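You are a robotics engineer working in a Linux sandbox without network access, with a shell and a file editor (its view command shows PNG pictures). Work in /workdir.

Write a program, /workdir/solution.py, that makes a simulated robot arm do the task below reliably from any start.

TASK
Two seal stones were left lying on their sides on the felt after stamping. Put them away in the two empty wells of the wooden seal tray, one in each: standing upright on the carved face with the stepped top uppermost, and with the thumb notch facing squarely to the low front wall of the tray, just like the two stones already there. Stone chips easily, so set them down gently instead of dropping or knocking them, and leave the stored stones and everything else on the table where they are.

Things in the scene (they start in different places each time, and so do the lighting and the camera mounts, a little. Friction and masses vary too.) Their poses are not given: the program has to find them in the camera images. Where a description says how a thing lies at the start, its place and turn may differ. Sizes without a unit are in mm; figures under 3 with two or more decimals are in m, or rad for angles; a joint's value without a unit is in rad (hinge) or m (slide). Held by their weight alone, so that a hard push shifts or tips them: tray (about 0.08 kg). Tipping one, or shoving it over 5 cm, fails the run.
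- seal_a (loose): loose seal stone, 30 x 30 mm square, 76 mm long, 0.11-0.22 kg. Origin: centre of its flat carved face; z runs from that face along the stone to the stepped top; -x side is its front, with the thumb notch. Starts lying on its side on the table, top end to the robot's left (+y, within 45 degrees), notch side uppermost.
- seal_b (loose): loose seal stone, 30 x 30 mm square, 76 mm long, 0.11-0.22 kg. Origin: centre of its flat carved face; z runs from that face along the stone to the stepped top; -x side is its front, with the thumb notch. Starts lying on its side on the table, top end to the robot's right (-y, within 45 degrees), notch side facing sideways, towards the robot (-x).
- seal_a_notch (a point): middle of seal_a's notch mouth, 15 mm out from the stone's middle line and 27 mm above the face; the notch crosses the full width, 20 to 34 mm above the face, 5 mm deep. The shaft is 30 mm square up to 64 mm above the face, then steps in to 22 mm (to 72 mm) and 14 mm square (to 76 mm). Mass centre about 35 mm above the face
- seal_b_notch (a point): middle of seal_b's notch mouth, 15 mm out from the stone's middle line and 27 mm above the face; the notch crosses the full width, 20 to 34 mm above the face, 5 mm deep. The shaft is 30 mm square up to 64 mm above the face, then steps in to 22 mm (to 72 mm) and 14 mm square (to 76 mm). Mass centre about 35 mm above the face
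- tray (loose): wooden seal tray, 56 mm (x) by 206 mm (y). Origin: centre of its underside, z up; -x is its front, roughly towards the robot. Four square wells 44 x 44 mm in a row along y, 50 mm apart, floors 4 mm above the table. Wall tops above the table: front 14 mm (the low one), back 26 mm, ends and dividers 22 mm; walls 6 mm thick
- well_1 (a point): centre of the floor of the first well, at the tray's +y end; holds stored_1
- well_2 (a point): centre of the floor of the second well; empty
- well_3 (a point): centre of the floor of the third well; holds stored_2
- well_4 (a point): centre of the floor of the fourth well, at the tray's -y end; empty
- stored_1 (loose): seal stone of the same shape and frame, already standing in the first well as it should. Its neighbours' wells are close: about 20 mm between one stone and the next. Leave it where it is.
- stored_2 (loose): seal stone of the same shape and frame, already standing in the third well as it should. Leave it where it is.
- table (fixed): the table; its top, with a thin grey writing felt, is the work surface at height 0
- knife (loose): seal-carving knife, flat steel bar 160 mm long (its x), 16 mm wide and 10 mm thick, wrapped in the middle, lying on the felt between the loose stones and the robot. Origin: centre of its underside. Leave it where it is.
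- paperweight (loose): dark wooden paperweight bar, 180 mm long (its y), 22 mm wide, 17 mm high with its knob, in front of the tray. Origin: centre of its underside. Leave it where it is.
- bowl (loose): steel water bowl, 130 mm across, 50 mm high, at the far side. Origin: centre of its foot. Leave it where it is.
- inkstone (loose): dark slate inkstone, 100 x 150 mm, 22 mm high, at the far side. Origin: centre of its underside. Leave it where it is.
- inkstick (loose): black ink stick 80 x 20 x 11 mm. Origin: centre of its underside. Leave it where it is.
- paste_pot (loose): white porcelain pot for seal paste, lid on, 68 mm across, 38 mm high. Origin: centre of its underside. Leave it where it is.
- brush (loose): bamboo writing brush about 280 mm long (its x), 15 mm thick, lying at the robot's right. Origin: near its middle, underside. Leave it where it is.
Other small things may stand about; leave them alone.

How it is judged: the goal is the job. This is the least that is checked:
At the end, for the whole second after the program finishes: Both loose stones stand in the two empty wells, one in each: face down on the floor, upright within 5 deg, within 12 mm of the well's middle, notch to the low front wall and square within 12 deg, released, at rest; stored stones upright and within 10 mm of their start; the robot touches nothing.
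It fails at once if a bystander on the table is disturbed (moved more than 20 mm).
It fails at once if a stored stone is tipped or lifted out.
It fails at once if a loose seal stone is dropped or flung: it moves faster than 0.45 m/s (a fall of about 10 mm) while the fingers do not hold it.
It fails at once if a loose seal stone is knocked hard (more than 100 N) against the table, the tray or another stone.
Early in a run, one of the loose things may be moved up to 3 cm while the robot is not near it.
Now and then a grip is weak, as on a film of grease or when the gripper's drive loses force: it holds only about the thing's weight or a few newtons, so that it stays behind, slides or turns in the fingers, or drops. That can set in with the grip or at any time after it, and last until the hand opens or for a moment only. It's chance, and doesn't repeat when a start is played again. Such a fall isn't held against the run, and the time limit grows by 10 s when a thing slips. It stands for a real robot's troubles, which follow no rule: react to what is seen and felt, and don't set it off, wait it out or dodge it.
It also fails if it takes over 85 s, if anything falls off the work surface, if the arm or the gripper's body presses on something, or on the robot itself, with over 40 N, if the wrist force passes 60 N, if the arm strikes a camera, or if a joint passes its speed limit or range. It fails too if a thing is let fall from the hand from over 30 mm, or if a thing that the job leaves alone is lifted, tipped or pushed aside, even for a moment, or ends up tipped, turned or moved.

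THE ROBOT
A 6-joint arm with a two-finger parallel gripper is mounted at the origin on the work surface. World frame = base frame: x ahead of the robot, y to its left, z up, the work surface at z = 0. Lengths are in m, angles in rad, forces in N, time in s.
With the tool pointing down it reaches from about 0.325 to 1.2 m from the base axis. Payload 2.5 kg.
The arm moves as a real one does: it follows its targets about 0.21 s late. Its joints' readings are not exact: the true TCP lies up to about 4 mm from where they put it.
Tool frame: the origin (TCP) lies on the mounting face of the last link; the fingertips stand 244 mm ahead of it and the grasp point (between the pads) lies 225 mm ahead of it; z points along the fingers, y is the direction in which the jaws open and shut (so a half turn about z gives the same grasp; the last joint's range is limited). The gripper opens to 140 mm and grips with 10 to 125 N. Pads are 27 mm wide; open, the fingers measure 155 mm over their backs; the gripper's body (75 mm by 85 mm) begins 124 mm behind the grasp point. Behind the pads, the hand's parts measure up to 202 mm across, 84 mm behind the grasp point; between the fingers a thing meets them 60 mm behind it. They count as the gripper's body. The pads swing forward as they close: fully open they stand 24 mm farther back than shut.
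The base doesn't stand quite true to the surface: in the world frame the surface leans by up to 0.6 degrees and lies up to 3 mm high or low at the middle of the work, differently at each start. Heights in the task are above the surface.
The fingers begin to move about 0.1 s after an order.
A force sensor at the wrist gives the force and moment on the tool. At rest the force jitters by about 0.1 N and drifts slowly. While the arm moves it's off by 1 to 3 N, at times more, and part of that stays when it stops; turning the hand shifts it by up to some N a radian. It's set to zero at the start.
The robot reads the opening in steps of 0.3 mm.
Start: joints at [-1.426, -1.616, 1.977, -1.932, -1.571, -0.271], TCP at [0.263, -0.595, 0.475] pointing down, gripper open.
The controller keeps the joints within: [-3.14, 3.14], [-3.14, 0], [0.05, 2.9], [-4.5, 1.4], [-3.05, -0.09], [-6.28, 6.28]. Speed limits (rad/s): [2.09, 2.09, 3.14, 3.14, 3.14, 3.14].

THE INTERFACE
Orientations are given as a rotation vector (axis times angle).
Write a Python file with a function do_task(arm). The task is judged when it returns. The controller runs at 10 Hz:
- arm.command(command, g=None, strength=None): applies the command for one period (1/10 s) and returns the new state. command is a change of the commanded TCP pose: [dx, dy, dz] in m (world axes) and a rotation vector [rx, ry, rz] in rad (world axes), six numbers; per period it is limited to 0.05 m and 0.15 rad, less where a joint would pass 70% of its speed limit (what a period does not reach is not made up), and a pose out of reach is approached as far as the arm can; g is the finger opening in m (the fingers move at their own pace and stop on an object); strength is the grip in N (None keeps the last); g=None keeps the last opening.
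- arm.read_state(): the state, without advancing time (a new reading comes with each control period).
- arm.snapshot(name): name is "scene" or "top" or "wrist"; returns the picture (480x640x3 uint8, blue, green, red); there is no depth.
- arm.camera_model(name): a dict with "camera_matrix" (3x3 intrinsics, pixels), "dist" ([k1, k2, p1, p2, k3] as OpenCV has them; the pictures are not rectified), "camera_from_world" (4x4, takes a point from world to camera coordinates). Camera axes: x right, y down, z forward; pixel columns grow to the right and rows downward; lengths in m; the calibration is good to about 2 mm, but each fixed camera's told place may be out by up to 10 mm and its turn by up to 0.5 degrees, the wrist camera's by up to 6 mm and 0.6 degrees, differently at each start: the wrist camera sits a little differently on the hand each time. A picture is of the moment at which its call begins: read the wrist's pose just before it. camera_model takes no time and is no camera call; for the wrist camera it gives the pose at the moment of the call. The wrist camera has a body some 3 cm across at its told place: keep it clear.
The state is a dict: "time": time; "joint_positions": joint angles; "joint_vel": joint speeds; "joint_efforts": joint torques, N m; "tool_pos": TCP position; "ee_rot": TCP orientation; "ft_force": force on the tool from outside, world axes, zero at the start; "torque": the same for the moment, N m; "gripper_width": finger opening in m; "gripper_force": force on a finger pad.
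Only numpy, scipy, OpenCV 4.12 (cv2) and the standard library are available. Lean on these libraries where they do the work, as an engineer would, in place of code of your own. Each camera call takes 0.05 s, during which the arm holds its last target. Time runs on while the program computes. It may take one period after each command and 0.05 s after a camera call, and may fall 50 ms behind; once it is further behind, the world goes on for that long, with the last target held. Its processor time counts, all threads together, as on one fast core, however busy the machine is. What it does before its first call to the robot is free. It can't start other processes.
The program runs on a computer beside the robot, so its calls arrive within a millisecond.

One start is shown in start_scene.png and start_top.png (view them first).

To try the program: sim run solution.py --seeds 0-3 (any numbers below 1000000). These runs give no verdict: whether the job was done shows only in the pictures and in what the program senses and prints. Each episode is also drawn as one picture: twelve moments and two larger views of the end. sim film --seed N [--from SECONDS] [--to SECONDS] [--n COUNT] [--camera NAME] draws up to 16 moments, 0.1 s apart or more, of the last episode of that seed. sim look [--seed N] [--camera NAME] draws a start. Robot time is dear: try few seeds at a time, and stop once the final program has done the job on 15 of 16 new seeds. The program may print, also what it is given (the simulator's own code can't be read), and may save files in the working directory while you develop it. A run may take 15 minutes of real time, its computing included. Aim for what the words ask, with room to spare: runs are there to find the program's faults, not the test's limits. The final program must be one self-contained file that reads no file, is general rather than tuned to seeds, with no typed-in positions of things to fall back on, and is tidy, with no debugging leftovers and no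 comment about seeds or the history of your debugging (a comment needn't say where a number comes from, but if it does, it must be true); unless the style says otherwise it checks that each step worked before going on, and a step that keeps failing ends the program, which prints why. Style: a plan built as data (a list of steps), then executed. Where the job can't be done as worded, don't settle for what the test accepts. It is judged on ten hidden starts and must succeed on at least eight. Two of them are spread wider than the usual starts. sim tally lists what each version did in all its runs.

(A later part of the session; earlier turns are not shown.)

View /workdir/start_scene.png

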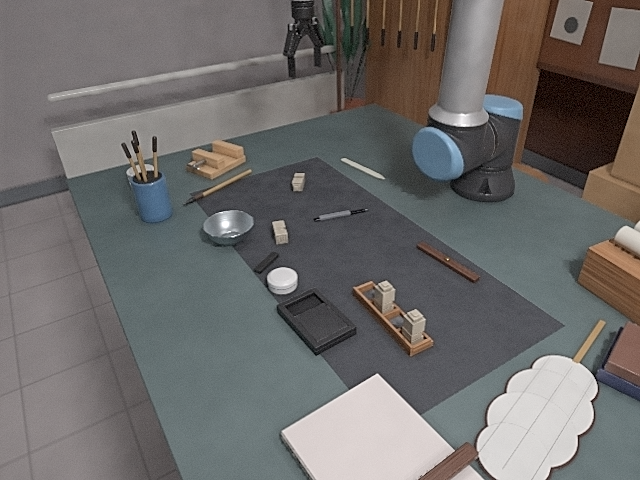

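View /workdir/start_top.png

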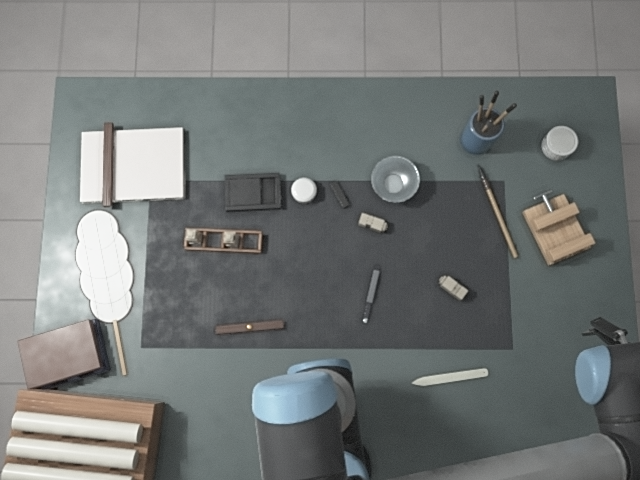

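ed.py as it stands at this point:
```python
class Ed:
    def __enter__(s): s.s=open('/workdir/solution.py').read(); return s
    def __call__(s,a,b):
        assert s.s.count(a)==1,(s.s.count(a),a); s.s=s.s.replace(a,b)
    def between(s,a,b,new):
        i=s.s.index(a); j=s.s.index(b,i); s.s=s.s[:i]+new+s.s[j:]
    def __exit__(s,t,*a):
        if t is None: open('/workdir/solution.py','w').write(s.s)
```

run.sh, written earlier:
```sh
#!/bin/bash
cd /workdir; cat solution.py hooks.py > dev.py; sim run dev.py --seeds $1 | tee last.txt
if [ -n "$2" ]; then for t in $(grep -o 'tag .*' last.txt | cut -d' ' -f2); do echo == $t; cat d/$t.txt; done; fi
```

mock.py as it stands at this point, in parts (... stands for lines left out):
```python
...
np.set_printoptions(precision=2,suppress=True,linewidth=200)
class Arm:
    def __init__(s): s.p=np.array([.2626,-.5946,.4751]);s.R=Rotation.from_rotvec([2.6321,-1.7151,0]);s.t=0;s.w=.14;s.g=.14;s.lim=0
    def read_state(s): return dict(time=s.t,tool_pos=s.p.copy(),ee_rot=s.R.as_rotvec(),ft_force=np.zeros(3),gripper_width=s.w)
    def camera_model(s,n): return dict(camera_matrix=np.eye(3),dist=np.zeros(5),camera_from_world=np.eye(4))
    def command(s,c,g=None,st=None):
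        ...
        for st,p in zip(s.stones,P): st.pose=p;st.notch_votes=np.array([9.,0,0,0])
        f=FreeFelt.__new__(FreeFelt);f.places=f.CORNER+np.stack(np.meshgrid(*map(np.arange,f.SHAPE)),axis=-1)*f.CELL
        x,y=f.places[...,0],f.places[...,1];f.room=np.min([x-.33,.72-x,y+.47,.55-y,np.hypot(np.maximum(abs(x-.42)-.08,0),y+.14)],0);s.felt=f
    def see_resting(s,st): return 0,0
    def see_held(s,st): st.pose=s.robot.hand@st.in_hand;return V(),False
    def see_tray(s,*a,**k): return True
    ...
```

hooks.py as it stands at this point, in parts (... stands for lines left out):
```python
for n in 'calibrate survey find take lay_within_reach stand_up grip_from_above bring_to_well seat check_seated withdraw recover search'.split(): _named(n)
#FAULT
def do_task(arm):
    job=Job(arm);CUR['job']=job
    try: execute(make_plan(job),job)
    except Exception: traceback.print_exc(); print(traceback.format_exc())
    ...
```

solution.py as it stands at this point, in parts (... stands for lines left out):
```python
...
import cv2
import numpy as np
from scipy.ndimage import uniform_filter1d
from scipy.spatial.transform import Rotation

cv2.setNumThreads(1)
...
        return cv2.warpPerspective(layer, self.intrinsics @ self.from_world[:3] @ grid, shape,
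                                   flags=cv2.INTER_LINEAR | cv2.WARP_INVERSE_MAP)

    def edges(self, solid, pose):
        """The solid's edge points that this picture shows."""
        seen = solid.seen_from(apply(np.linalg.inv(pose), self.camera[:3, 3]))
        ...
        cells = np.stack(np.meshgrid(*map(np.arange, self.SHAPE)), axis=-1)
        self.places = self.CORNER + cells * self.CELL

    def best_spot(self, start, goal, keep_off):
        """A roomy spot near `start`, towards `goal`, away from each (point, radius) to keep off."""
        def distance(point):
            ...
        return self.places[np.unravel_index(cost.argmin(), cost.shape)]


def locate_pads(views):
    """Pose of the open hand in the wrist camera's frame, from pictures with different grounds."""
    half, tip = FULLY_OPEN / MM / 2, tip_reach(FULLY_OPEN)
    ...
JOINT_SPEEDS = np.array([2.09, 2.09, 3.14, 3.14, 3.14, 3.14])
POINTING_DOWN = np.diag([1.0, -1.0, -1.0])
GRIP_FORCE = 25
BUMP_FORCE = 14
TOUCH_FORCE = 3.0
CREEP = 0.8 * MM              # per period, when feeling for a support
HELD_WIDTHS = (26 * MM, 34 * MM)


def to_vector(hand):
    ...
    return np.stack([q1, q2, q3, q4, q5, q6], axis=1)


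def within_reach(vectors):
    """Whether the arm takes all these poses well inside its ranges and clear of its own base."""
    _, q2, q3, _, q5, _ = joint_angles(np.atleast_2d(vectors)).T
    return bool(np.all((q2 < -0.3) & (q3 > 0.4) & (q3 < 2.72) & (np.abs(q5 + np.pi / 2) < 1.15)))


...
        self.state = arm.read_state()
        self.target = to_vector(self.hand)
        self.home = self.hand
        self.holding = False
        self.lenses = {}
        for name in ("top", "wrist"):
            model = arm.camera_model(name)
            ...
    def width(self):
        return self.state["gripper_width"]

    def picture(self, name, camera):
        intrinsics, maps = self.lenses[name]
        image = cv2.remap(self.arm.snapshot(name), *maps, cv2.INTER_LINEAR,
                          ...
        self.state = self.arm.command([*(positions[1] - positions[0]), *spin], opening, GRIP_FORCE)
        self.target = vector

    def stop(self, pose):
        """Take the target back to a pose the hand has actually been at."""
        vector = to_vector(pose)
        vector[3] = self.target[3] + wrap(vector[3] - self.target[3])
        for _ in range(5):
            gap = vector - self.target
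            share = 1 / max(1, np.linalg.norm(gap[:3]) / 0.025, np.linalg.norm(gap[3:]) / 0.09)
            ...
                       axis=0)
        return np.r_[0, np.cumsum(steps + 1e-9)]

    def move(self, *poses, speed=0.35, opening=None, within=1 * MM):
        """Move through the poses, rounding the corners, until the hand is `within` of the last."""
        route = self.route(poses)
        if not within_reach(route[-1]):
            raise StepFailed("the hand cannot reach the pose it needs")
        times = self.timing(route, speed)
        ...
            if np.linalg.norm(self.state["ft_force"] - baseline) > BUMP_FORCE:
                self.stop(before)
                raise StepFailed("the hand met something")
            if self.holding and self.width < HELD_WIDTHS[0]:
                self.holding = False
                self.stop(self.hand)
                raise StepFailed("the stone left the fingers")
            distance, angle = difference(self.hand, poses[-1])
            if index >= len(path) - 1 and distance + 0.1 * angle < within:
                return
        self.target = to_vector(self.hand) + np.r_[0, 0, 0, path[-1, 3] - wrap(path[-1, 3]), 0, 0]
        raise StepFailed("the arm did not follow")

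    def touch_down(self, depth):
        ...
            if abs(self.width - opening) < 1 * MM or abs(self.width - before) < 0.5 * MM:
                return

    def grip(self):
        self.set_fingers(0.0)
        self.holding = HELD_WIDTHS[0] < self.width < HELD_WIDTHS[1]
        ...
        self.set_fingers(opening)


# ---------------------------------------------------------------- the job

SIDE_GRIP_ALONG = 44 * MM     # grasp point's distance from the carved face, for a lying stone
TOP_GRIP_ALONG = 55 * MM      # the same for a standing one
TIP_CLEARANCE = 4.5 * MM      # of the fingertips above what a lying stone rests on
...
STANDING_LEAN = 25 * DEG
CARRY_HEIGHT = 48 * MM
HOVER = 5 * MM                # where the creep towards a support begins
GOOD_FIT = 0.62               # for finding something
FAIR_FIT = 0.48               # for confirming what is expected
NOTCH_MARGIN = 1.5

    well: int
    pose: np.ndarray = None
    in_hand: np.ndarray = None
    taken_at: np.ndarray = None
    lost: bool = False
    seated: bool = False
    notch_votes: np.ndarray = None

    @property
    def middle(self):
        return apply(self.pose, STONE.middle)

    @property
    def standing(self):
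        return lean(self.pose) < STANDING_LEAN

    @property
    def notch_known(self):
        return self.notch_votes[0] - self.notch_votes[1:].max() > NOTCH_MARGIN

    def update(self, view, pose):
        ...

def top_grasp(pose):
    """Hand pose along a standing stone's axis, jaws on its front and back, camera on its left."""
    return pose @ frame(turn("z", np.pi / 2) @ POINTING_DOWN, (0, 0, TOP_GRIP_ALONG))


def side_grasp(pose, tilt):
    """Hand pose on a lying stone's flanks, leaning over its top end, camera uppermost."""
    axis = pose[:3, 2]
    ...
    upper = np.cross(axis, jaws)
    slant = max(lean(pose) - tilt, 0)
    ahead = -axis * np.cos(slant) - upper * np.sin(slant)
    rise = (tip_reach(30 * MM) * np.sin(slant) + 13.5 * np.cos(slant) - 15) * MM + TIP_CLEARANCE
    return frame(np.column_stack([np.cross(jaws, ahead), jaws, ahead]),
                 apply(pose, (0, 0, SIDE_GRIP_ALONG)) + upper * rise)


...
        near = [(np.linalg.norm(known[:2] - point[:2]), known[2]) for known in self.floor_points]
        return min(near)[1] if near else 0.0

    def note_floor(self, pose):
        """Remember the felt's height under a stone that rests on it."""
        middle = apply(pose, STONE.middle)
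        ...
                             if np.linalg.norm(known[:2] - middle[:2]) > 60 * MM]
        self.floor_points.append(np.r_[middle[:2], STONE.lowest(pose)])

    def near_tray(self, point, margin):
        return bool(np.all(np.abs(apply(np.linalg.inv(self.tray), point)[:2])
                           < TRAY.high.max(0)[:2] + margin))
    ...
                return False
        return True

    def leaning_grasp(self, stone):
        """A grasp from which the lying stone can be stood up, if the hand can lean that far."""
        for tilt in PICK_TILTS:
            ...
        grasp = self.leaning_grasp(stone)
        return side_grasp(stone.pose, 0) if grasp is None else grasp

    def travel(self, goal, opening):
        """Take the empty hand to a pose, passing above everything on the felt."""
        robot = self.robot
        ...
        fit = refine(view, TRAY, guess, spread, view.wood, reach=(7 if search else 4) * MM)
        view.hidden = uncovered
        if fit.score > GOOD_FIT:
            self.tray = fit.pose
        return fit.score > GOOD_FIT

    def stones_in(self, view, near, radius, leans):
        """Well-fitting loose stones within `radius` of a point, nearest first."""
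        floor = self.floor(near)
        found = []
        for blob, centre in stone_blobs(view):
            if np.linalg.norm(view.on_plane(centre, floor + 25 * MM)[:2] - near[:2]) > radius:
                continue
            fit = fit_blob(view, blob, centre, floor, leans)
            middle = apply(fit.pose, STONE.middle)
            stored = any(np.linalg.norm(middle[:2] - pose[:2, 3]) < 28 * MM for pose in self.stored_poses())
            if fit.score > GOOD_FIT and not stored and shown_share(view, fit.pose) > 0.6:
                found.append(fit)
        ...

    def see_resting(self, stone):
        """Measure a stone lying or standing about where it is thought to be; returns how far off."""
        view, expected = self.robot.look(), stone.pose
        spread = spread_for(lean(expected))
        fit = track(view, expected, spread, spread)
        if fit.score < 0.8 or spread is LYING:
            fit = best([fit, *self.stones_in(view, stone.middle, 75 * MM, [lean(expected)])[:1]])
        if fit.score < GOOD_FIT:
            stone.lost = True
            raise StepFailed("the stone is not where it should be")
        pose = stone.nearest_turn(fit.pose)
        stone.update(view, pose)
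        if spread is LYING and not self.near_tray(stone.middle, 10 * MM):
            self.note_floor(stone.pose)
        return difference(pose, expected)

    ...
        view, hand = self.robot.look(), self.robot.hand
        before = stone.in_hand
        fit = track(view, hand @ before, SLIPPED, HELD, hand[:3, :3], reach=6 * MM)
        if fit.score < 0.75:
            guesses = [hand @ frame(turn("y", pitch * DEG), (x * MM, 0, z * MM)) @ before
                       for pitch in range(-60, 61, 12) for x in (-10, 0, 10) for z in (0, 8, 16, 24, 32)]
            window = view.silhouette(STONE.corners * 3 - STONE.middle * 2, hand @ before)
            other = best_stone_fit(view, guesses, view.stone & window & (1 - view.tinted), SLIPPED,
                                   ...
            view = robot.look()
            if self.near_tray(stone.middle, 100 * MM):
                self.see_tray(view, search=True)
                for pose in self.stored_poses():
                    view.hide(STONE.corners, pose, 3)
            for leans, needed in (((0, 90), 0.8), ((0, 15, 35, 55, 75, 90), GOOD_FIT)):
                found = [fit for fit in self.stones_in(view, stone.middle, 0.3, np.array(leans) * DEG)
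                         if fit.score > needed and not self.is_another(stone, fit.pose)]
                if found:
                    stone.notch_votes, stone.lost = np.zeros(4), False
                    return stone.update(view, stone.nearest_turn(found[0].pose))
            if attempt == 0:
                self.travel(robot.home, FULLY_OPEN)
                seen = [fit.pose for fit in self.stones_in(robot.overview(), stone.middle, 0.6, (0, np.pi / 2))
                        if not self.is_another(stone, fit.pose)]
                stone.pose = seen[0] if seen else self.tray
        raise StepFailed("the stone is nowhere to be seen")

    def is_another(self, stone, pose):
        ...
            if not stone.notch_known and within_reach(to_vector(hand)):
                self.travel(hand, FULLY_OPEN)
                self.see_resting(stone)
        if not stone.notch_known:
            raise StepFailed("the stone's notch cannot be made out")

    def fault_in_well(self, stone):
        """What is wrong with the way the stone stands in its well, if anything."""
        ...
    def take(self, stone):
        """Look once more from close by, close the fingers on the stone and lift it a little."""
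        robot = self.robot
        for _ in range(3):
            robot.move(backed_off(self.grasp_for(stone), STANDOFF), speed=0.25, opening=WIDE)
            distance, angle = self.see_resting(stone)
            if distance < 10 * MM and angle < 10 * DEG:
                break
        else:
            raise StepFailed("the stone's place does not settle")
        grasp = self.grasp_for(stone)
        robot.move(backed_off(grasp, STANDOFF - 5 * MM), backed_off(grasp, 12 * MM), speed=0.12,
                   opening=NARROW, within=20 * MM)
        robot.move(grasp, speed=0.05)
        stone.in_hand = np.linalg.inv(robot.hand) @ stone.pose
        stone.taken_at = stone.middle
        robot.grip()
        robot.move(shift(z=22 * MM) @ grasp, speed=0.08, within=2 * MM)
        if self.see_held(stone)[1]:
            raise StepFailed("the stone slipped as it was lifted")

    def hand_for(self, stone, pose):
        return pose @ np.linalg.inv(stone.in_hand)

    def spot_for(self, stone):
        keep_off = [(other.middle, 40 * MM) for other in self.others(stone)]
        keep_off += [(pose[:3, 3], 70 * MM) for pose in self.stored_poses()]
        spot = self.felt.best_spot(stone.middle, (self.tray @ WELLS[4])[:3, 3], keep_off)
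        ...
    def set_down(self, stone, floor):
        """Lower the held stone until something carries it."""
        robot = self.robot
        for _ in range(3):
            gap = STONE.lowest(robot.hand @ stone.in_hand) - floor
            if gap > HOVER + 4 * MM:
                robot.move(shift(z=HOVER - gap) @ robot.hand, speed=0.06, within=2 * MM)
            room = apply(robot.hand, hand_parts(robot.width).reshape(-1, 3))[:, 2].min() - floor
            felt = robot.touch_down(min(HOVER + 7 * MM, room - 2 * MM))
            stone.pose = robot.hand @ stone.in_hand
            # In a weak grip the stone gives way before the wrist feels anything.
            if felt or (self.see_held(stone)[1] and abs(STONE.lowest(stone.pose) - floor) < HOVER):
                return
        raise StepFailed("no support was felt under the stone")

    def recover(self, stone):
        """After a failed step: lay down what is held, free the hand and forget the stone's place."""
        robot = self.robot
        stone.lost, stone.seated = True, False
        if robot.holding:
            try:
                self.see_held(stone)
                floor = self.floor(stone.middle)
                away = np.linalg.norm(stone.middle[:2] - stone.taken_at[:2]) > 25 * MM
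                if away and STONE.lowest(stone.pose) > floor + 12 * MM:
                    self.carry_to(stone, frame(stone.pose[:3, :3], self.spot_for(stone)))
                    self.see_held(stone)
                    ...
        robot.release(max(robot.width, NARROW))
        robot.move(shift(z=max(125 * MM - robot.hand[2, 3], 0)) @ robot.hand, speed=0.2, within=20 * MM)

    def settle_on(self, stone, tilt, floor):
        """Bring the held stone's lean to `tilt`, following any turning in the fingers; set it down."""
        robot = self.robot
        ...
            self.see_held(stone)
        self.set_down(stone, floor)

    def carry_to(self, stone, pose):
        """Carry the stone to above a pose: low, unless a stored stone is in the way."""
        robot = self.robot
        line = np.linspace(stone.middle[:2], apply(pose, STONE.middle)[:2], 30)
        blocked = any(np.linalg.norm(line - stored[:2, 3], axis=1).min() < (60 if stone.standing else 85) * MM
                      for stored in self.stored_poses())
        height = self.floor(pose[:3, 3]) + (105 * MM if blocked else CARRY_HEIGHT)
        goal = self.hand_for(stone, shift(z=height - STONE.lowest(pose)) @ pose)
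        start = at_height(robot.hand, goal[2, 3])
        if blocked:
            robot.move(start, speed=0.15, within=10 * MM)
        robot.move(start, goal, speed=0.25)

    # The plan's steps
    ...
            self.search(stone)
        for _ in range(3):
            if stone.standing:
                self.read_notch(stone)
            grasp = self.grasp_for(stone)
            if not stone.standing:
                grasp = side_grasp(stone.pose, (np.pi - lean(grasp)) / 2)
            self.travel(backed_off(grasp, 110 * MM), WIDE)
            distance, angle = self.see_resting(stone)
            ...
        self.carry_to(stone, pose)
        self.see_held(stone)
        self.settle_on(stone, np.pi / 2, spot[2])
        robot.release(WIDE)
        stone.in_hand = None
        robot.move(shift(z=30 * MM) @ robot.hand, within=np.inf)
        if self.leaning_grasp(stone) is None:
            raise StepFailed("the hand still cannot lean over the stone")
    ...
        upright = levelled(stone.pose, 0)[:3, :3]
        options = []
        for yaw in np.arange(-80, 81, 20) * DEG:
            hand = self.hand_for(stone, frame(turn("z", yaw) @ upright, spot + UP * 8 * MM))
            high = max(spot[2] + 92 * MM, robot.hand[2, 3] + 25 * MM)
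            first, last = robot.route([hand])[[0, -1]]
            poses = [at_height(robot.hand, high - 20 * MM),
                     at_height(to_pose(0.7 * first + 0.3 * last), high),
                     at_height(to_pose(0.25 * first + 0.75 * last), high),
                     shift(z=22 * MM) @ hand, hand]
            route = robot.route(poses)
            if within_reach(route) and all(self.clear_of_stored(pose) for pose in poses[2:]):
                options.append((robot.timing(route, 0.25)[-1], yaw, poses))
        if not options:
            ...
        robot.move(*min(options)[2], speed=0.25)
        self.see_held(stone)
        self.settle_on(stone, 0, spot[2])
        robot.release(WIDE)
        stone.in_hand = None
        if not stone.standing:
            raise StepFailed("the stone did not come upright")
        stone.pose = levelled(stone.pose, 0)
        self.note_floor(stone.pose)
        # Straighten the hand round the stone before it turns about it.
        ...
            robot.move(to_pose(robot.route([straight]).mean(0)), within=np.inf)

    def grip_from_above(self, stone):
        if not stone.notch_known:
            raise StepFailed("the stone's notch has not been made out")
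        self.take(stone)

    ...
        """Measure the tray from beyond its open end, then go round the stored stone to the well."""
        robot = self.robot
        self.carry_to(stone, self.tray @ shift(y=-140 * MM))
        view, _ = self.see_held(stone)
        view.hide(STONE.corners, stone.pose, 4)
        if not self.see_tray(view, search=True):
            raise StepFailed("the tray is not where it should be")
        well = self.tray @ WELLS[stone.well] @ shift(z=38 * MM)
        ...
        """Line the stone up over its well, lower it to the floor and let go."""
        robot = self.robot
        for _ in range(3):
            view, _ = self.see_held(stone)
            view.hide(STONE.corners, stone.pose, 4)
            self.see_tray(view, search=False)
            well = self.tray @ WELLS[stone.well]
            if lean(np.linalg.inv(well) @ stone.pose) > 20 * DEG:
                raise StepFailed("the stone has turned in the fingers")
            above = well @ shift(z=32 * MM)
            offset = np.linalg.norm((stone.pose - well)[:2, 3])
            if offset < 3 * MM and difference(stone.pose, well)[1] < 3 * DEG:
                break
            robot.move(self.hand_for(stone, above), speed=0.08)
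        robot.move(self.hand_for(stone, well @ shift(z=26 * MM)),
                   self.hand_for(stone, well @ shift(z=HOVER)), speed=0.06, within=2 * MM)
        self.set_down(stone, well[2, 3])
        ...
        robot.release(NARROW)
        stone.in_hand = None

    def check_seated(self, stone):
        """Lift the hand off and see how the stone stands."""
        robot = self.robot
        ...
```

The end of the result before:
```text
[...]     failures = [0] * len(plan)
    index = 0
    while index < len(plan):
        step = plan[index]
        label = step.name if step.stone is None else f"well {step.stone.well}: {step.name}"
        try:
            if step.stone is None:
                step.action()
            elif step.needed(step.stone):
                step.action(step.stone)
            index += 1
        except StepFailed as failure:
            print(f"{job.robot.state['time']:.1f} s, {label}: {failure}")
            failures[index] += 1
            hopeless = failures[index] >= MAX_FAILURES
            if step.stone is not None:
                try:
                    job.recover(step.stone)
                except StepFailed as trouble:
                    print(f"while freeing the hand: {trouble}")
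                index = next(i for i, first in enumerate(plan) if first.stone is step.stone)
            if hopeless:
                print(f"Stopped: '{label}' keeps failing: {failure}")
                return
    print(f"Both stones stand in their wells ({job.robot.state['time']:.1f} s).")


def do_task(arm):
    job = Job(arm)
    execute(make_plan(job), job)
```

```bash
cd /workdir; python3 - <<'E'
from ed import Ed
with Ed() as rep:
    # --- robot
    rep("CREEP = 0.8 * MM ","CREEP = 0.6 * MM ")
    rep("HELD_WIDTHS = (26 * MM, 34 * MM)\n","WIDTH_TOLERANCE = 4 * MM\n")
    rep("BUMP_FORCE = 14","WEAK_GRIP = 15\nBUMP_FORCE = 14")
    rep("def within_reach(vectors):","def within_reach(vectors, slack=0.0):")
    rep("    return bool(np.all((q2 < -0.3) & (q3 > 0.4) & (q3 < 2.72) & (np.abs(q5 + np.pi / 2) < 1.15)))",
        "    return bool(np.all((q2 < -0.3) & (q3 > 0.4) & (q3 < 2.72 + slack)\n                       & (np.abs(q5 + np.pi / 2) < 1.15 + slack)))")
    rep("if not within_reach(route[-1]):","if not within_reach(route[-1], slack=0.1):")
    rep("        self.holding = False\n        self.lenses","        self.held_width = None\n        self.lenses")
    rep('''    def picture(self''','''    @property
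    def holding(self):
        return self.held_width is not None

    def picture(self''')
    rep.between("    def move(self","        route = self.route(poses)",'''    def move(self, *poses, speed=0.35, opening=None, within=1 * MM, firm_grip=False):
        """Move through the poses, rounding the corners, until the hand is `within` of the last.

        Stops at a bump, when the fingers lose their hold or, with `firm_grip`, when it weakens.
        """
''')
    rep.between("            if self.holding and self.width <","            distance, angle = difference(self.hand, poses[-1])",'''            if self.holding and self.width < self.held_width - WIDTH_TOLERANCE:
                self.stop(self.hand)
                self.set_fingers(0.0)
                # The fingers may have caught the stone again by its stepped top.
                self.held_width = self.width if self.width > 9 * MM else None
                raise StepFailed("the stone slid out of the fingers")
            if firm_grip and self.state["gripper_force"] < WEAK_GRIP:
                self.stop(self.hand)
                raise StepFailed("the grip has gone weak")
''')
    rep.between("    def grip(self)","# ---------------------------------------------------------------- the job",'''    def grip(self, width):
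        self.set_fingers(0.0)
        if abs(self.width - width) > WIDTH_TOLERANCE:
            raise StepFailed(f"the fingers closed to {self.width / MM:.0f} mm instead of {width / MM:.0f}")
        self.held_width = self.width

    def release(self, gap):
        """Open the fingers by `gap`."""
        self.held_width = None
        self.set_fingers(min(max(self.width, 30 * MM) + gap, FULLY_OPEN))


''')
    rep('''        self.target = to_vector(self.hand) + np.r_[0, 0, 0, path[-1, 3] - wrap(path[-1, 3]), 0, 0]
''','''        self.target = self.nearby(self.hand)
''')
    rep('''    def stop(self, pose):
        """Take the target back to a pose the hand has actually been at."""
        vector = to_vector(pose)
        vector[3] = self.target[3] + wrap(vector[3] - self.target[3])
''','''    def nearby(self, pose):
        """The pose's vector, with its yaw counted on from the target's."""
        vector = to_vector(pose)
        vector[3] = self.target[3] + wrap(vector[3] - self.target[3])
        return vector

    def stop(self, pose):
        """Take the target back to a pose the hand has actually been at."""
        vector = self.nearby(pose)
''')
    # --- felt map
    rep.between("    def best_spot","def locate_pads",'''    def room_at(self, point):
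        return self.room.flat[self.distance(point).argmin()]

    def distance(self, point):
        return np.linalg.norm(self.places - point[:2], axis=-1)

    def best_spot(self, start, goal, wanted, keep_off):
        """A spot near `start` and towards `goal` with the room wanted, also from (point, radius) pairs."""
        room = self.room
        for point, radius in keep_off:
            room = np.minimum(room, self.distance(point) - radius)
        awkward = np.maximum(np.abs(self.distance(np.zeros(2)) - 0.62) - 0.1, 0)
        cost = (self.distance(start) + 0.3 * self.distance(goal) + 30 * wanted * awkward
                + 4 * np.maximum(wanted - room, 0) + 20 * np.maximum(0.75 * wanted - room, 0))
        return self.places[np.unravel_index(cost.argmin(), cost.shape)]


''')
    rep('''    def edges(self, solid''','''    def clutter(self, pose, floor):
        """Where on the felt the picture shows edges other than those of a stone at the pose."""
        edges = cv2.Canny(self.lab[..., 0].astype(np.uint8), 35, 70, L2gradient=True)
        ignored = cv2.dilate(self.silhouette(STONE.corners, pose) | self.hidden, np.ones((9, 9)))
        return self.on_plane(np.argwhere((edges > 0) & (ignored == 0))[:, ::-1], floor + 6 * MM)

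    def edges(self, solid''')
    # --- job
    rep.between("SIDE_GRIP_ALONG =","GOOD_FIT =",'''Grasp = namedtuple("Grasp", "hand width", defaults=(30 * MM,))

TIP_CLEARANCE = 4.5 * MM      # of the fingertips above what a lying stone rests on
LOW_THINGS = 17 * MM          # the knife and the paperweight are no higher
PICK_TILTS = (40 * DEG, 33 * DEG)
STANDOFF = 52 * MM            # of the last look before a grasp
NARROW, WIDE = 14 * MM, 46 * MM   # finger openings beyond the stone's width
STANDING_LEAN = 25 * DEG
CARRY_HEIGHT = 48 * MM
HOVER = 6 * MM                # where the creep towards a support begins
''')
    rep.between("    in_hand: np.ndarray","    @property\n    def middle",'''    notch_votes: np.ndarray = None
    in_hand: np.ndarray = None      # its pose in the hand's frame while it is held
    taken_at: np.ndarray = None
    clutter: np.ndarray = None      # things seen around it, once it has fallen somewhere
    lost: bool = False
    fallen: bool = False
    seated: bool = False

''')
    rep("return self.notch_votes[0] - self.notch_votes[1:].max() > NOTCH_MARGIN","return self.notch_votes[0] - max(self.notch_votes[1:].max(), 0) > NOTCH_MARGIN")
    rep("(0, 0, TOP_GRIP_ALONG))","(0, 0, 55 * MM))")
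    rep("def side_grasp(pose, tilt):","def side_grasp(pose, tilt, along=44 * MM, clearance=TIP_CLEARANCE):")
    rep("* MM + TIP_CLEARANCE","* MM + clearance"); rep("(0, 0, SIDE_GRIP_ALONG)","(0, 0, along)")
    rep.between("    def note_floor","    def near_tray",'''    def note_floor(self, solid, pose):
        """Remember the felt's height under something that rests on it."""
        middle = apply(pose, solid.middle)
        self.floor_points = [known for known in self.floor_points
                             if np.linalg.norm(known[:2] - middle[:2]) > 60 * MM]
        self.floor_points.append(np.r_[middle[:2], solid.lowest(pose)])

    def support(self, point):
        """Height of what a stone would stand on at a point: the felt or a well's floor."""
        return self.floor(point) + 4 * MM * self.near_tray(point, -6 * MM)

''')
    rep.s=rep.s.replace("self.note_floor(stone.pose)","self.note_floor(STONE, stone.pose)")
    rep.between("    def leaning_grasp","    def travel",'''    def fingers_fit(self, stone, hand, opening):
        """Whether the open fingers keep off the tray, the stones in it and any clutter."""
        half, tip = opening / 2, tip_reach(opening) * MM
        points = apply(hand, list(itertools.product(
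            np.linspace(-13.5 * MM, 13.5 * MM, 7), np.outer((1, -1), half + np.array([0, 4, 8]) * MM).flat,
            tip - np.arange(0, 60, 4) * MM)))
        solids = [(TRAY, self.tray)] + [(STONE, pose) for pose in self.stored_poses()]
        if any(solid.contains(apply(np.linalg.inv(pose), points), 1.5 * MM).any() for solid, pose in solids):
            return False
        low = points[points[:, 2] < self.floor(stone.middle) + LOW_THINGS]
        if stone.clutter is None or not len(low) or not len(stone.clutter):
            return True
        return (cdist(stone.clutter[:, :2], low[:, :2]).min(1) < 4 * MM).sum() < 8

    def leaning_grasp(self, stone):
        """A grasp from which the lying stone can be stood up, if the hand has room to lean."""
        for tilt in PICK_TILTS:
            grasp = Grasp(side_grasp(stone.pose, tilt))
            way_in = [grasp.hand, backed_off(grasp.hand, STANDOFF)]
            if (within_reach([to_vector(pose) for pose in way_in]) and all(map(self.clear_of_stored, way_in))
                    and self.fingers_fit(stone, grasp.hand, grasp.width + NARROW)):
                return grasp
        return None

    def plain_grasp(self, stone):
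        """A grasp of a lying stone from straight above: across it, across it higher up, or end to end."""
        across = [Grasp(side_grasp(stone.pose, 0, along * MM, clearance))
                  for clearance in (TIP_CLEARANCE, LOW_THINGS + 1 * MM) for along in (38, 26, 50)]
        end_to_end = [Grasp(side_grasp(stone.pose, 0, 38 * MM, clearance) @ QUARTER_TURNS[1], 76 * MM)
                      for clearance in (8 * MM, 13 * MM)]
        for grasp in across + end_to_end * (lean(stone.pose) > 80 * DEG):
            if self.fingers_fit(stone, grasp.hand, grasp.width + NARROW):
                return grasp
        return across[3]

    def grasp_for(self, stone):
        if stone.standing:
            return Grasp(top_grasp(stone.pose))
        return self.leaning_grasp(stone) or self.plain_grasp(stone)

''')
    rep("from scipy.spatial.transform","from scipy.spatial.distance import cdist\nfrom scipy.spatial.transform")
    rep('''            self.tray = fit.pose
''','''            self.tray = fit.pose
            self.note_floor(TRAY, fit.pose)
''')
    rep.between("        floor = self.floor(near)\n        found","            middle = apply(fit.pose",'''        found = []
        for blob, centre in stone_blobs(view):
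            place = view.on_plane(centre, self.floor(near) + 35 * MM)
            if np.linalg.norm(place[:2] - near[:2]) > radius:
                continue
            fit = fit_blob(view, blob, centre, self.support(place), leans)
''')
    rep('''        view, expected = self.robot.look(), stone.pose
''','''        view, expected = self.robot.look(), stone.pose
        in_tray = self.near_tray(stone.middle, 10 * MM)
''')
    rep('''        if fit.score < 0.8 or spread is LYING:
''','''        if fit.score < 0.8 or spread is LYING:
            self.hide_stored(view)
''')
    rep("        if fit.score < GOOD_FIT:\n            stone.lost = True\n","        if fit.score < (FAIR_FIT if in_tray else GOOD_FIT):\n")
    rep('''        if spread is LYING and not self.near_tray(stone.middle, 10 * MM):
''','''        stone.clutter = view.clutter(pose, self.floor(stone.middle)) if stone.fallen else None
        if spread is LYING and not in_tray and not stone.fallen:
''')
    rep('''    def stones_in(''','''    def hide_stored(self, view):
        for pose in self.stored_poses():
            view.hide(STONE.corners, pose, 3)

    def stones_in(''')
    rep('''                for pose in self.stored_poses():
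                    view.hide(STONE.corners, pose, 3)
''','''                self.hide_stored(view)
''')
    rep("        if fit.score < 0.75:\n","        if fit.score < 0.78:\n")
    rep("for pitch in range(-60, 61, 12) for x in (-10, 0, 10) for z in (0, 8, 16, 24, 32)]","for pitch in range(-90, 91, 15) for x in range(-20, 21, 10) for z in range(0, 41, 10)]")
    rep('''                    stone.notch_votes, stone.lost = np.zeros(4), False
                    return stone.update(view, stone.nearest_turn(found[0].pose))''','''                    pose = stone.nearest_turn(found[0].pose)
                    # Only a stone that has hardly moved still has its notch where it was.
                    distance, angle = difference(at_height(pose, 0), at_height(stone.pose, 0))
                    if distance > 40 * MM or angle > 25 * DEG:
                        stone.notch_votes = np.zeros(4)
                    stone.lost = False
                    return stone.update(view, pose)''')
    rep("                stone.pose = seen[0] if seen else self.tray\n","                stone.pose, stone.notch_votes = seen[0] if seen else self.tray, np.zeros(4)\n")
    rep.between("        for _ in range(3):\n            robot.move(backed_off(self.grasp_for","    def hand_for",'''        for _ in range(3):
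            grasp = self.grasp_for(stone)
            hand = backed_off(grasp.hand, STANDOFF)
            gap = WIDE if self.fingers_fit(stone, hand @ shift(z=8 * MM), grasp.width + WIDE) else NARROW
            robot.move(hand, speed=0.25, opening=grasp.width + gap)
            self.see_resting(stone)
            grasp = self.grasp_for(stone)
            distance, angle = difference(backed_off(grasp.hand, STANDOFF), hand)
            if distance < 10 * MM and angle < 10 * DEG:
                break
        else:
            raise StepFailed("the stone's place does not settle")
        robot.tick(opening=grasp.width + NARROW)
        robot.move(backed_off(grasp.hand, STANDOFF - 5 * MM), backed_off(grasp.hand, 16 * MM), speed=0.12,
                   within=20 * MM)
        robot.move(grasp.hand, speed=0.015 if stone.fallen else 0.05)
        stone.in_hand, stone.taken_at = np.linalg.inv(robot.hand) @ stone.pose, stone.middle
        robot.grip(grasp.width)
        robot.move(shift(z=22 * MM) @ grasp.hand, speed=0.08, within=2 * MM, firm_grip=True)
        if self.see_held(stone)[1] and not (stone.fallen and robot.state["gripper_force"] > WEAK_GRIP):
            raise StepFailed("the stone slipped as it was lifted")

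''')
    rep.between("    def spot_for","    def settle_on",'''    def spot_for(self, stone, room=90 * MM):
        keep_off = [(other.middle, 40 * MM) for other in self.others(stone)]
        keep_off += [(pose[:3, 3], 0.75 * room) for pose in self.stored_poses()]
        spot = self.felt.best_spot(stone.middle, (self.tray @ WELLS[4])[:3, 3], room, keep_off)
        return np.r_[spot, self.floor(spot)]

    def set_down(self, stone, floor):
        """Lower the held stone until something carries it."""
        robot = self.robot
        for _ in range(4):
            gap = STONE.lowest(robot.hand @ stone.in_hand) - floor
            if gap > HOVER + 3 * MM:
                robot.move(shift(z=HOVER - gap) @ robot.hand, speed=0.06, within=2 * MM)
                if robot.state["gripper_force"] < WEAK_GRIP:
                    self.see_held(stone)
            gap = STONE.lowest(robot.hand @ stone.in_hand) - floor
            room = apply(robot.hand, hand_parts(robot.width).reshape(-1, 3))[:, 2].min() - floor
            felt = robot.touch_down(min(max(gap, 0) + 6 * MM, room - 1 * MM))
            stone.pose = robot.hand @ stone.in_hand
            if felt:
                return
            # In a weak grip the stone gives way before the wrist feels anything.
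            unhindered = STONE.lowest(stone.pose)
            self.see_held(stone)
            if unhindered + 3 * MM < STONE.lowest(stone.pose) < floor + HOVER:
                return
        raise StepFailed("no support was felt under the stone")

    def let_go(self, stone, gap):
        self.robot.release(gap)
        stone.in_hand, stone.clutter = None, None

    def lay_down(self, stone):
        """Put a badly held stone back where it was taken, or else on the nearest bare felt."""
        self.see_held(stone)
        floor = self.support(stone.middle)
        away = np.linalg.norm(stone.middle[:2] - stone.taken_at[:2]) > 25 * MM
        if away and STONE.lowest(stone.pose) > floor + 8 * MM:
            spot = self.spot_for(stone, (45 if stone.standing else 60) * MM)
            if np.linalg.norm(spot[:2] - stone.middle[:2]) > 12 * MM:
                self.carry_to(stone, frame(position=spot - stone.middle) @ stone.pose, firm_grip=False)
                self.see_held(stone)
            floor = spot[2]
        if away or not stone.fallen:
            self.settle_on(stone, 0 if lean(stone.pose) < 45 * DEG else np.pi / 2, floor)
        else:
            self.set_down(stone, STONE.lowest(stone.pose))

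    def recover(self, stone):
        """After a failed step: put down what is still held, free the hand and lift it clear."""
        robot = self.robot
        stone.lost, stone.seated = True, False
        for _ in range(2):
            if robot.holding and stone.lost:
                try:
                    self.lay_down(stone)
                    stone.lost = False
                except StepFailed as failure:
                    print(f"while putting the stone down: {failure}")
        if robot.holding and stone.lost:
            robot.touch_down(robot.hand[2, 3] - self.floor(stone.middle) - 28 * MM)
        if stone.lost and stone.in_hand is not None:
            stone.pose, stone.fallen = robot.hand @ stone.in_hand, True
        self.let_go(stone, NARROW)
        robot.move(at_height(robot.hand, max(125 * MM, robot.hand[2, 3])), speed=0.2, within=20 * MM)

''')
    rep("def carry_to(self, stone, pose):","def carry_to(self, stone, pose, firm_grip=True):")
    rep("robot.move(start, goal, speed=0.25)","robot.move(start, goal, speed=0.25, firm_grip=firm_grip)")
    rep("self.floor(pose[:3, 3]) + (105","max(self.floor(stone.middle), self.floor(pose[:3, 3])) + (105")
    rep('''            grasp = self.grasp_for(stone)
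            if not stone.standing:
                grasp = side_grasp(stone.pose, (np.pi - lean(grasp)) / 2)
            self.travel(backed_off(grasp, 110 * MM), WIDE)''','''            hand = self.grasp_for(stone).hand
            if not stone.standing:
                hand = side_grasp(stone.pose, (np.pi - lean(hand)) / 2)
            self.travel(backed_off(hand, 110 * MM), 30 * MM + WIDE)''')
    rep('''        robot.release(WIDE)
        stone.in_hand = None
        robot.move(shift(z=30 * MM) @ robot.hand, within=np.inf)
''','''        self.let_go(stone, WIDE)
        stone.fallen = False
        robot.move(shift(z=50 * MM) @ robot.hand, within=np.inf)
''')
    rep("spot + UP * 8 * MM","spot + UP * 30 * MM")
    rep("                     shift(z=22 * MM) @ hand, hand]","                     hand]")
    rep("all(self.clear_of_stored(pose) for pose in poses[2:])","all(map(self.clear_of_stored, [*poses[2:], shift(z=-30 * MM) @ hand]))")
    rep('''        robot.release(WIDE)
        stone.in_hand = None
        if not stone.standing''','''        self.let_go(stone, WIDE)
        stone.fallen = False
        if not stone.standing''')
    rep('''        if not stone.notch_known:
            raise StepFailed("the stone's notch has not been made out")
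        self.take(stone)''','''        self.read_notch(stone)
        self.take(stone)''')
    rep.between("        view, _ = self.see_held(stone)\n        view.hide(STONE.corners, stone.pose, 4)\n        if not self.see_tray","    def seat(",'''        view, slipped = self.see_held(stone)
        view.hide(STONE.corners, stone.pose, 4)
        if not self.see_tray(view, search=True):
            raise StepFailed("the tray is not where it should be")
        if slipped:
            raise StepFailed("the stone slipped on the way")
        above = self.tray @ WELLS[stone.well] @ shift(z=CARRY_HEIGHT - 4 * MM)
        if stone.well != 4:
            ways = [[above @ shift(side, along) for along in (-105 * MM, -50 * MM, 0)]
                    for side in (-62 * MM, 62 * MM)]
            # Pass on the side with fewer things for a slipping stone to fall on.
            ways.sort(key=lambda way: -sum(self.felt.room_at(pose[:3, 3]) for pose in way))
            ways = [[self.hand_for(stone, pose) for pose in way] for way in ways]
            way = next((way for way in ways if within_reach(robot.route(way))), ways[0])
            robot.move(*way, speed=0.18, within=np.inf, firm_grip=True)
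        robot.move(self.hand_for(stone, above), speed=0.16)

''')
    rep('''            above = well @ shift(z=32 * MM)
''','')
    rep("robot.move(self.hand_for(stone, above), speed=0.08)","robot.move(self.hand_for(stone, well @ shift(z=32 * MM)), speed=0.08)")
    rep.between("        robot.move(self.hand_for(stone, well @ shift(z=26","    def check_seated",'''        else:
            raise StepFailed("the stone will not line up with its well")
        height = min(stone.pose[2, 3] - well[2, 3], 26 * MM)
        robot.move(self.hand_for(stone, well @ shift(z=height)),
                   self.hand_for(stone, well @ shift(z=HOVER)), speed=0.06, within=2 * MM)
        self.set_down(stone, well[2, 3])
        if stone.pose[2, 3] - well[2, 3] > 8 * MM:
            raise StepFailed("the stone met something above the well's floor")
        self.let_go(stone, NARROW)

''')
E
sed -i 's/def see_resting(s,st): return 0,0/def see_resting(s,st): return 0,0/; s/gripper_width=s.w)/gripper_width=s.w,gripper_force=25)/' mock.py; OPENBLAS_NUM_THREADS=1 python3 mock.py
cat > fault.py <<'E'
# Test harness only: force the fingers open at a chosen moment to exercise the drop recovery.
import json
class Faulty:
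    def __init__(s,arm):
        s.arm=arm; s.n=0; s.left=0; s.g=None; s.done=False
        r=np.random.default_rng(); s.step,lo,hi=FAULT; s.at=int(r.integers(lo,hi+1)); print('inject',s.step,s.at)
    def __getattr__(s,n): return getattr(s.arm,n)
    def command(s,c,g=None,strength=None):
        if CUR['step']==s.step and CUR['job'].robot.holding and not s.done:
            s.n+=1
            if s.n==s.at: s.left=4; s.done=True; L('INJECT')
        if s.left:
            s.left-=1; g=0.034 if s.left else 0.0
        return s.arm.command(c,g,strength)
E
cat > frun.sh <<'E'
#!/bin/bash
cd /workdir; (cat solution.py; sed "s/    job=Job(arm);/    job=Job(Faulty(arm));/" hooks.py; echo "FAULT=$2"; cat fault.py) > inject.py; sim run inject.py --seeds $1 | tee last.txt
E
chmod +x frun.sh; ./frun.sh 7-8 "('stand_up',6,16)"
```

```text
seed 7: ran (12.56 s, 0.51 s of it while the program computed)
  peaks (forces smoothed over 0.04 s; joint_speed as a share of its limit): {'wrist_N': 3.91, 'joint_speed': 0.37}
  printed:
    Traceback (most recent call last):
      File "/workdir/inject.py", line 1422, in do_task
        try: execute(make_plan(job),job)
             ~~~~~~~^^^^^^^^^^^^^^^^^^^^
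      File "/workdir/inject.py", line 1358, in execute
        step.action(step.stone)
        ~~~~~~~~~~~^^^^^^^^^^^^
      File "/workdir/inject.py", line 1415, in w
        try: return o(self,*a)
                    ~^^^^^^^^^
      File "/workdir/inject.py", line 1200, in lay_within_reach
        self.take(stone)
        ~~~~~~~~~^^^^^^^
      File "/workdir/inject.py", line 1415, in w
        try: return o(self,*a)
                    ~^^^^^^^^^
      File "/workdir/inject.py", line 1036, in take
        grasp = self.grasp_for(stone)
      File "/workdir/inject.py", line 888, in grasp_for
        return self.leaning_grasp(stone) or self.plain_grasp(stone)
                                            ~~~~~~~~~~~~~~~~^^^^^^^
      File "/workdir/inject.py", line 880, in plain_grasp
        for grasp in across + end_to_end * (lean(stone.pose) > 80 * DEG):
                              ~~~~~~~~~~~^~~~~~~~~~~~~~~~~~~~~~~~~~~~~~~
    TypeError: can't multiply sequence by non-int of type 'numpy.bool'
    inject stand_up 7
    8.7 s, well 2: stand it on the felt: the stone slid out of the fingers
    Traceback (most recent call last):
      File "/workdir/inject.py", line 1422, in do_task
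        try: execute(make_plan(job),job)
             ~~~~~~~^^^^^^^^^^^^^^^^^^^^
      File "/workdir/inject.py", line 1358, in execute
        step.action(step.stone)
        ~~~~~~~~~~~^^^^^^^^^^^^
      File "/workdir/inject.py", line 1415, in w
        try: return o(self,*a)
                    ~^^^^^^^^^
      File "/workdir/inject.py", line 1200, in lay_within_reach
        self.take(stone)
        ~~~~~~~~~^^^^^^^
      File "/workdir/inject.py", line 1415, in w
        try: return o(self,*a)
                    ~^^^^^^^^^
      File "/workdir/inject.py", line 1036, in take
        grasp = self.grasp_for(stone)
      File "/workdir/inject.py", line 888, in grasp_for
        return self.leaning_grasp(stone) or self.plain_grasp(stone)
                                            ~~~~~~~~~~~~~~~~^^^^^^^
      File "/workdir/inject.py", line 880, in plain_grasp
        for grasp in across + end_to_end * (lean(stone.pose) > 80 * DEG):
                              ~~~~~~~~~~~^~~~~~~~~~~~~~~~~~~~~~~~~~~~~~~
    TypeError: can't multiply sequence by non-int of type 'numpy.bool'
    
    tag 8338_23299
seed 8: ran (46.94 s, 0.54 s of it while the program computed)
  peaks (forces smoothed over 0.04 s; joint_speed as a share of its limit): {'wrist_N': 18.27, 'joint_speed': 0.56}
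  printed:
    inject stand_up 14
    Both stones stand in their wells (45.6 s).
    tag 4197_23329
seed 7 drawn, picture: /workdir/pics/film_12_7.png
seed 8 drawn, picture: /workdir/pics/film_12_8.png
2 run
multiprocessing.pool.RemoteTraceback: 
"""
Traceback (most recent call last):
  File "/workdir/mock.py", line 45, in one
    with contextlib.redirect_stdout(o): execute(make_plan(j),j)
                                        ~~~~~~~^^^^^^^^^^^^^^^^
  File "/workdir/solution.py", line 1358, in execute
    step.action(step.stone)
    ~~~~~~~~~~~^^^^^^^^^^^^
  File "/workdir/solution.py", line 1187, in find
    hand = self.grasp_for(stone).hand
           ~~~~~~~~~~~~~~^^^^^^^
  File "/workdir/solution.py", line 888, in grasp_for
    return self.leaning_grasp(stone) or self.plain_grasp(stone)
                                        ~~~~~~~~~~~~~~~~^^^^^^^
  File "/workdir/solution.py", line 880, in plain_grasp
    for grasp in across + end_to_end * (lean(stone.pose) > 80 * DEG):
                          ~~~~~~~~~~~^~~~~~~~~~~~~~~~~~~~~~~~~~~~~~~
TypeError: can't multiply sequence by non-int of type 'numpy.bool'
"""

The above exception was the direct cause of the following exception:

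Traceback (most recent call last):
  File "/workdir/mock.py", line 51, in <module>
    R=np.array([x for x in Pool(4).map(one,range(300)) if x]);print(len(R),'t laid lim speed q3 q6 q5 q4min q4max');print(np.percentile(R[:,1:],[0,50,90,99,100],axis=0),R[:,2].mean(),R[R.argmax(0),0])
                           ~~~~~~~~~~~^^^^^^^^^^^^^^^^
TypeError: can't multiply sequence by non-int of type 'numpy.bool'
```

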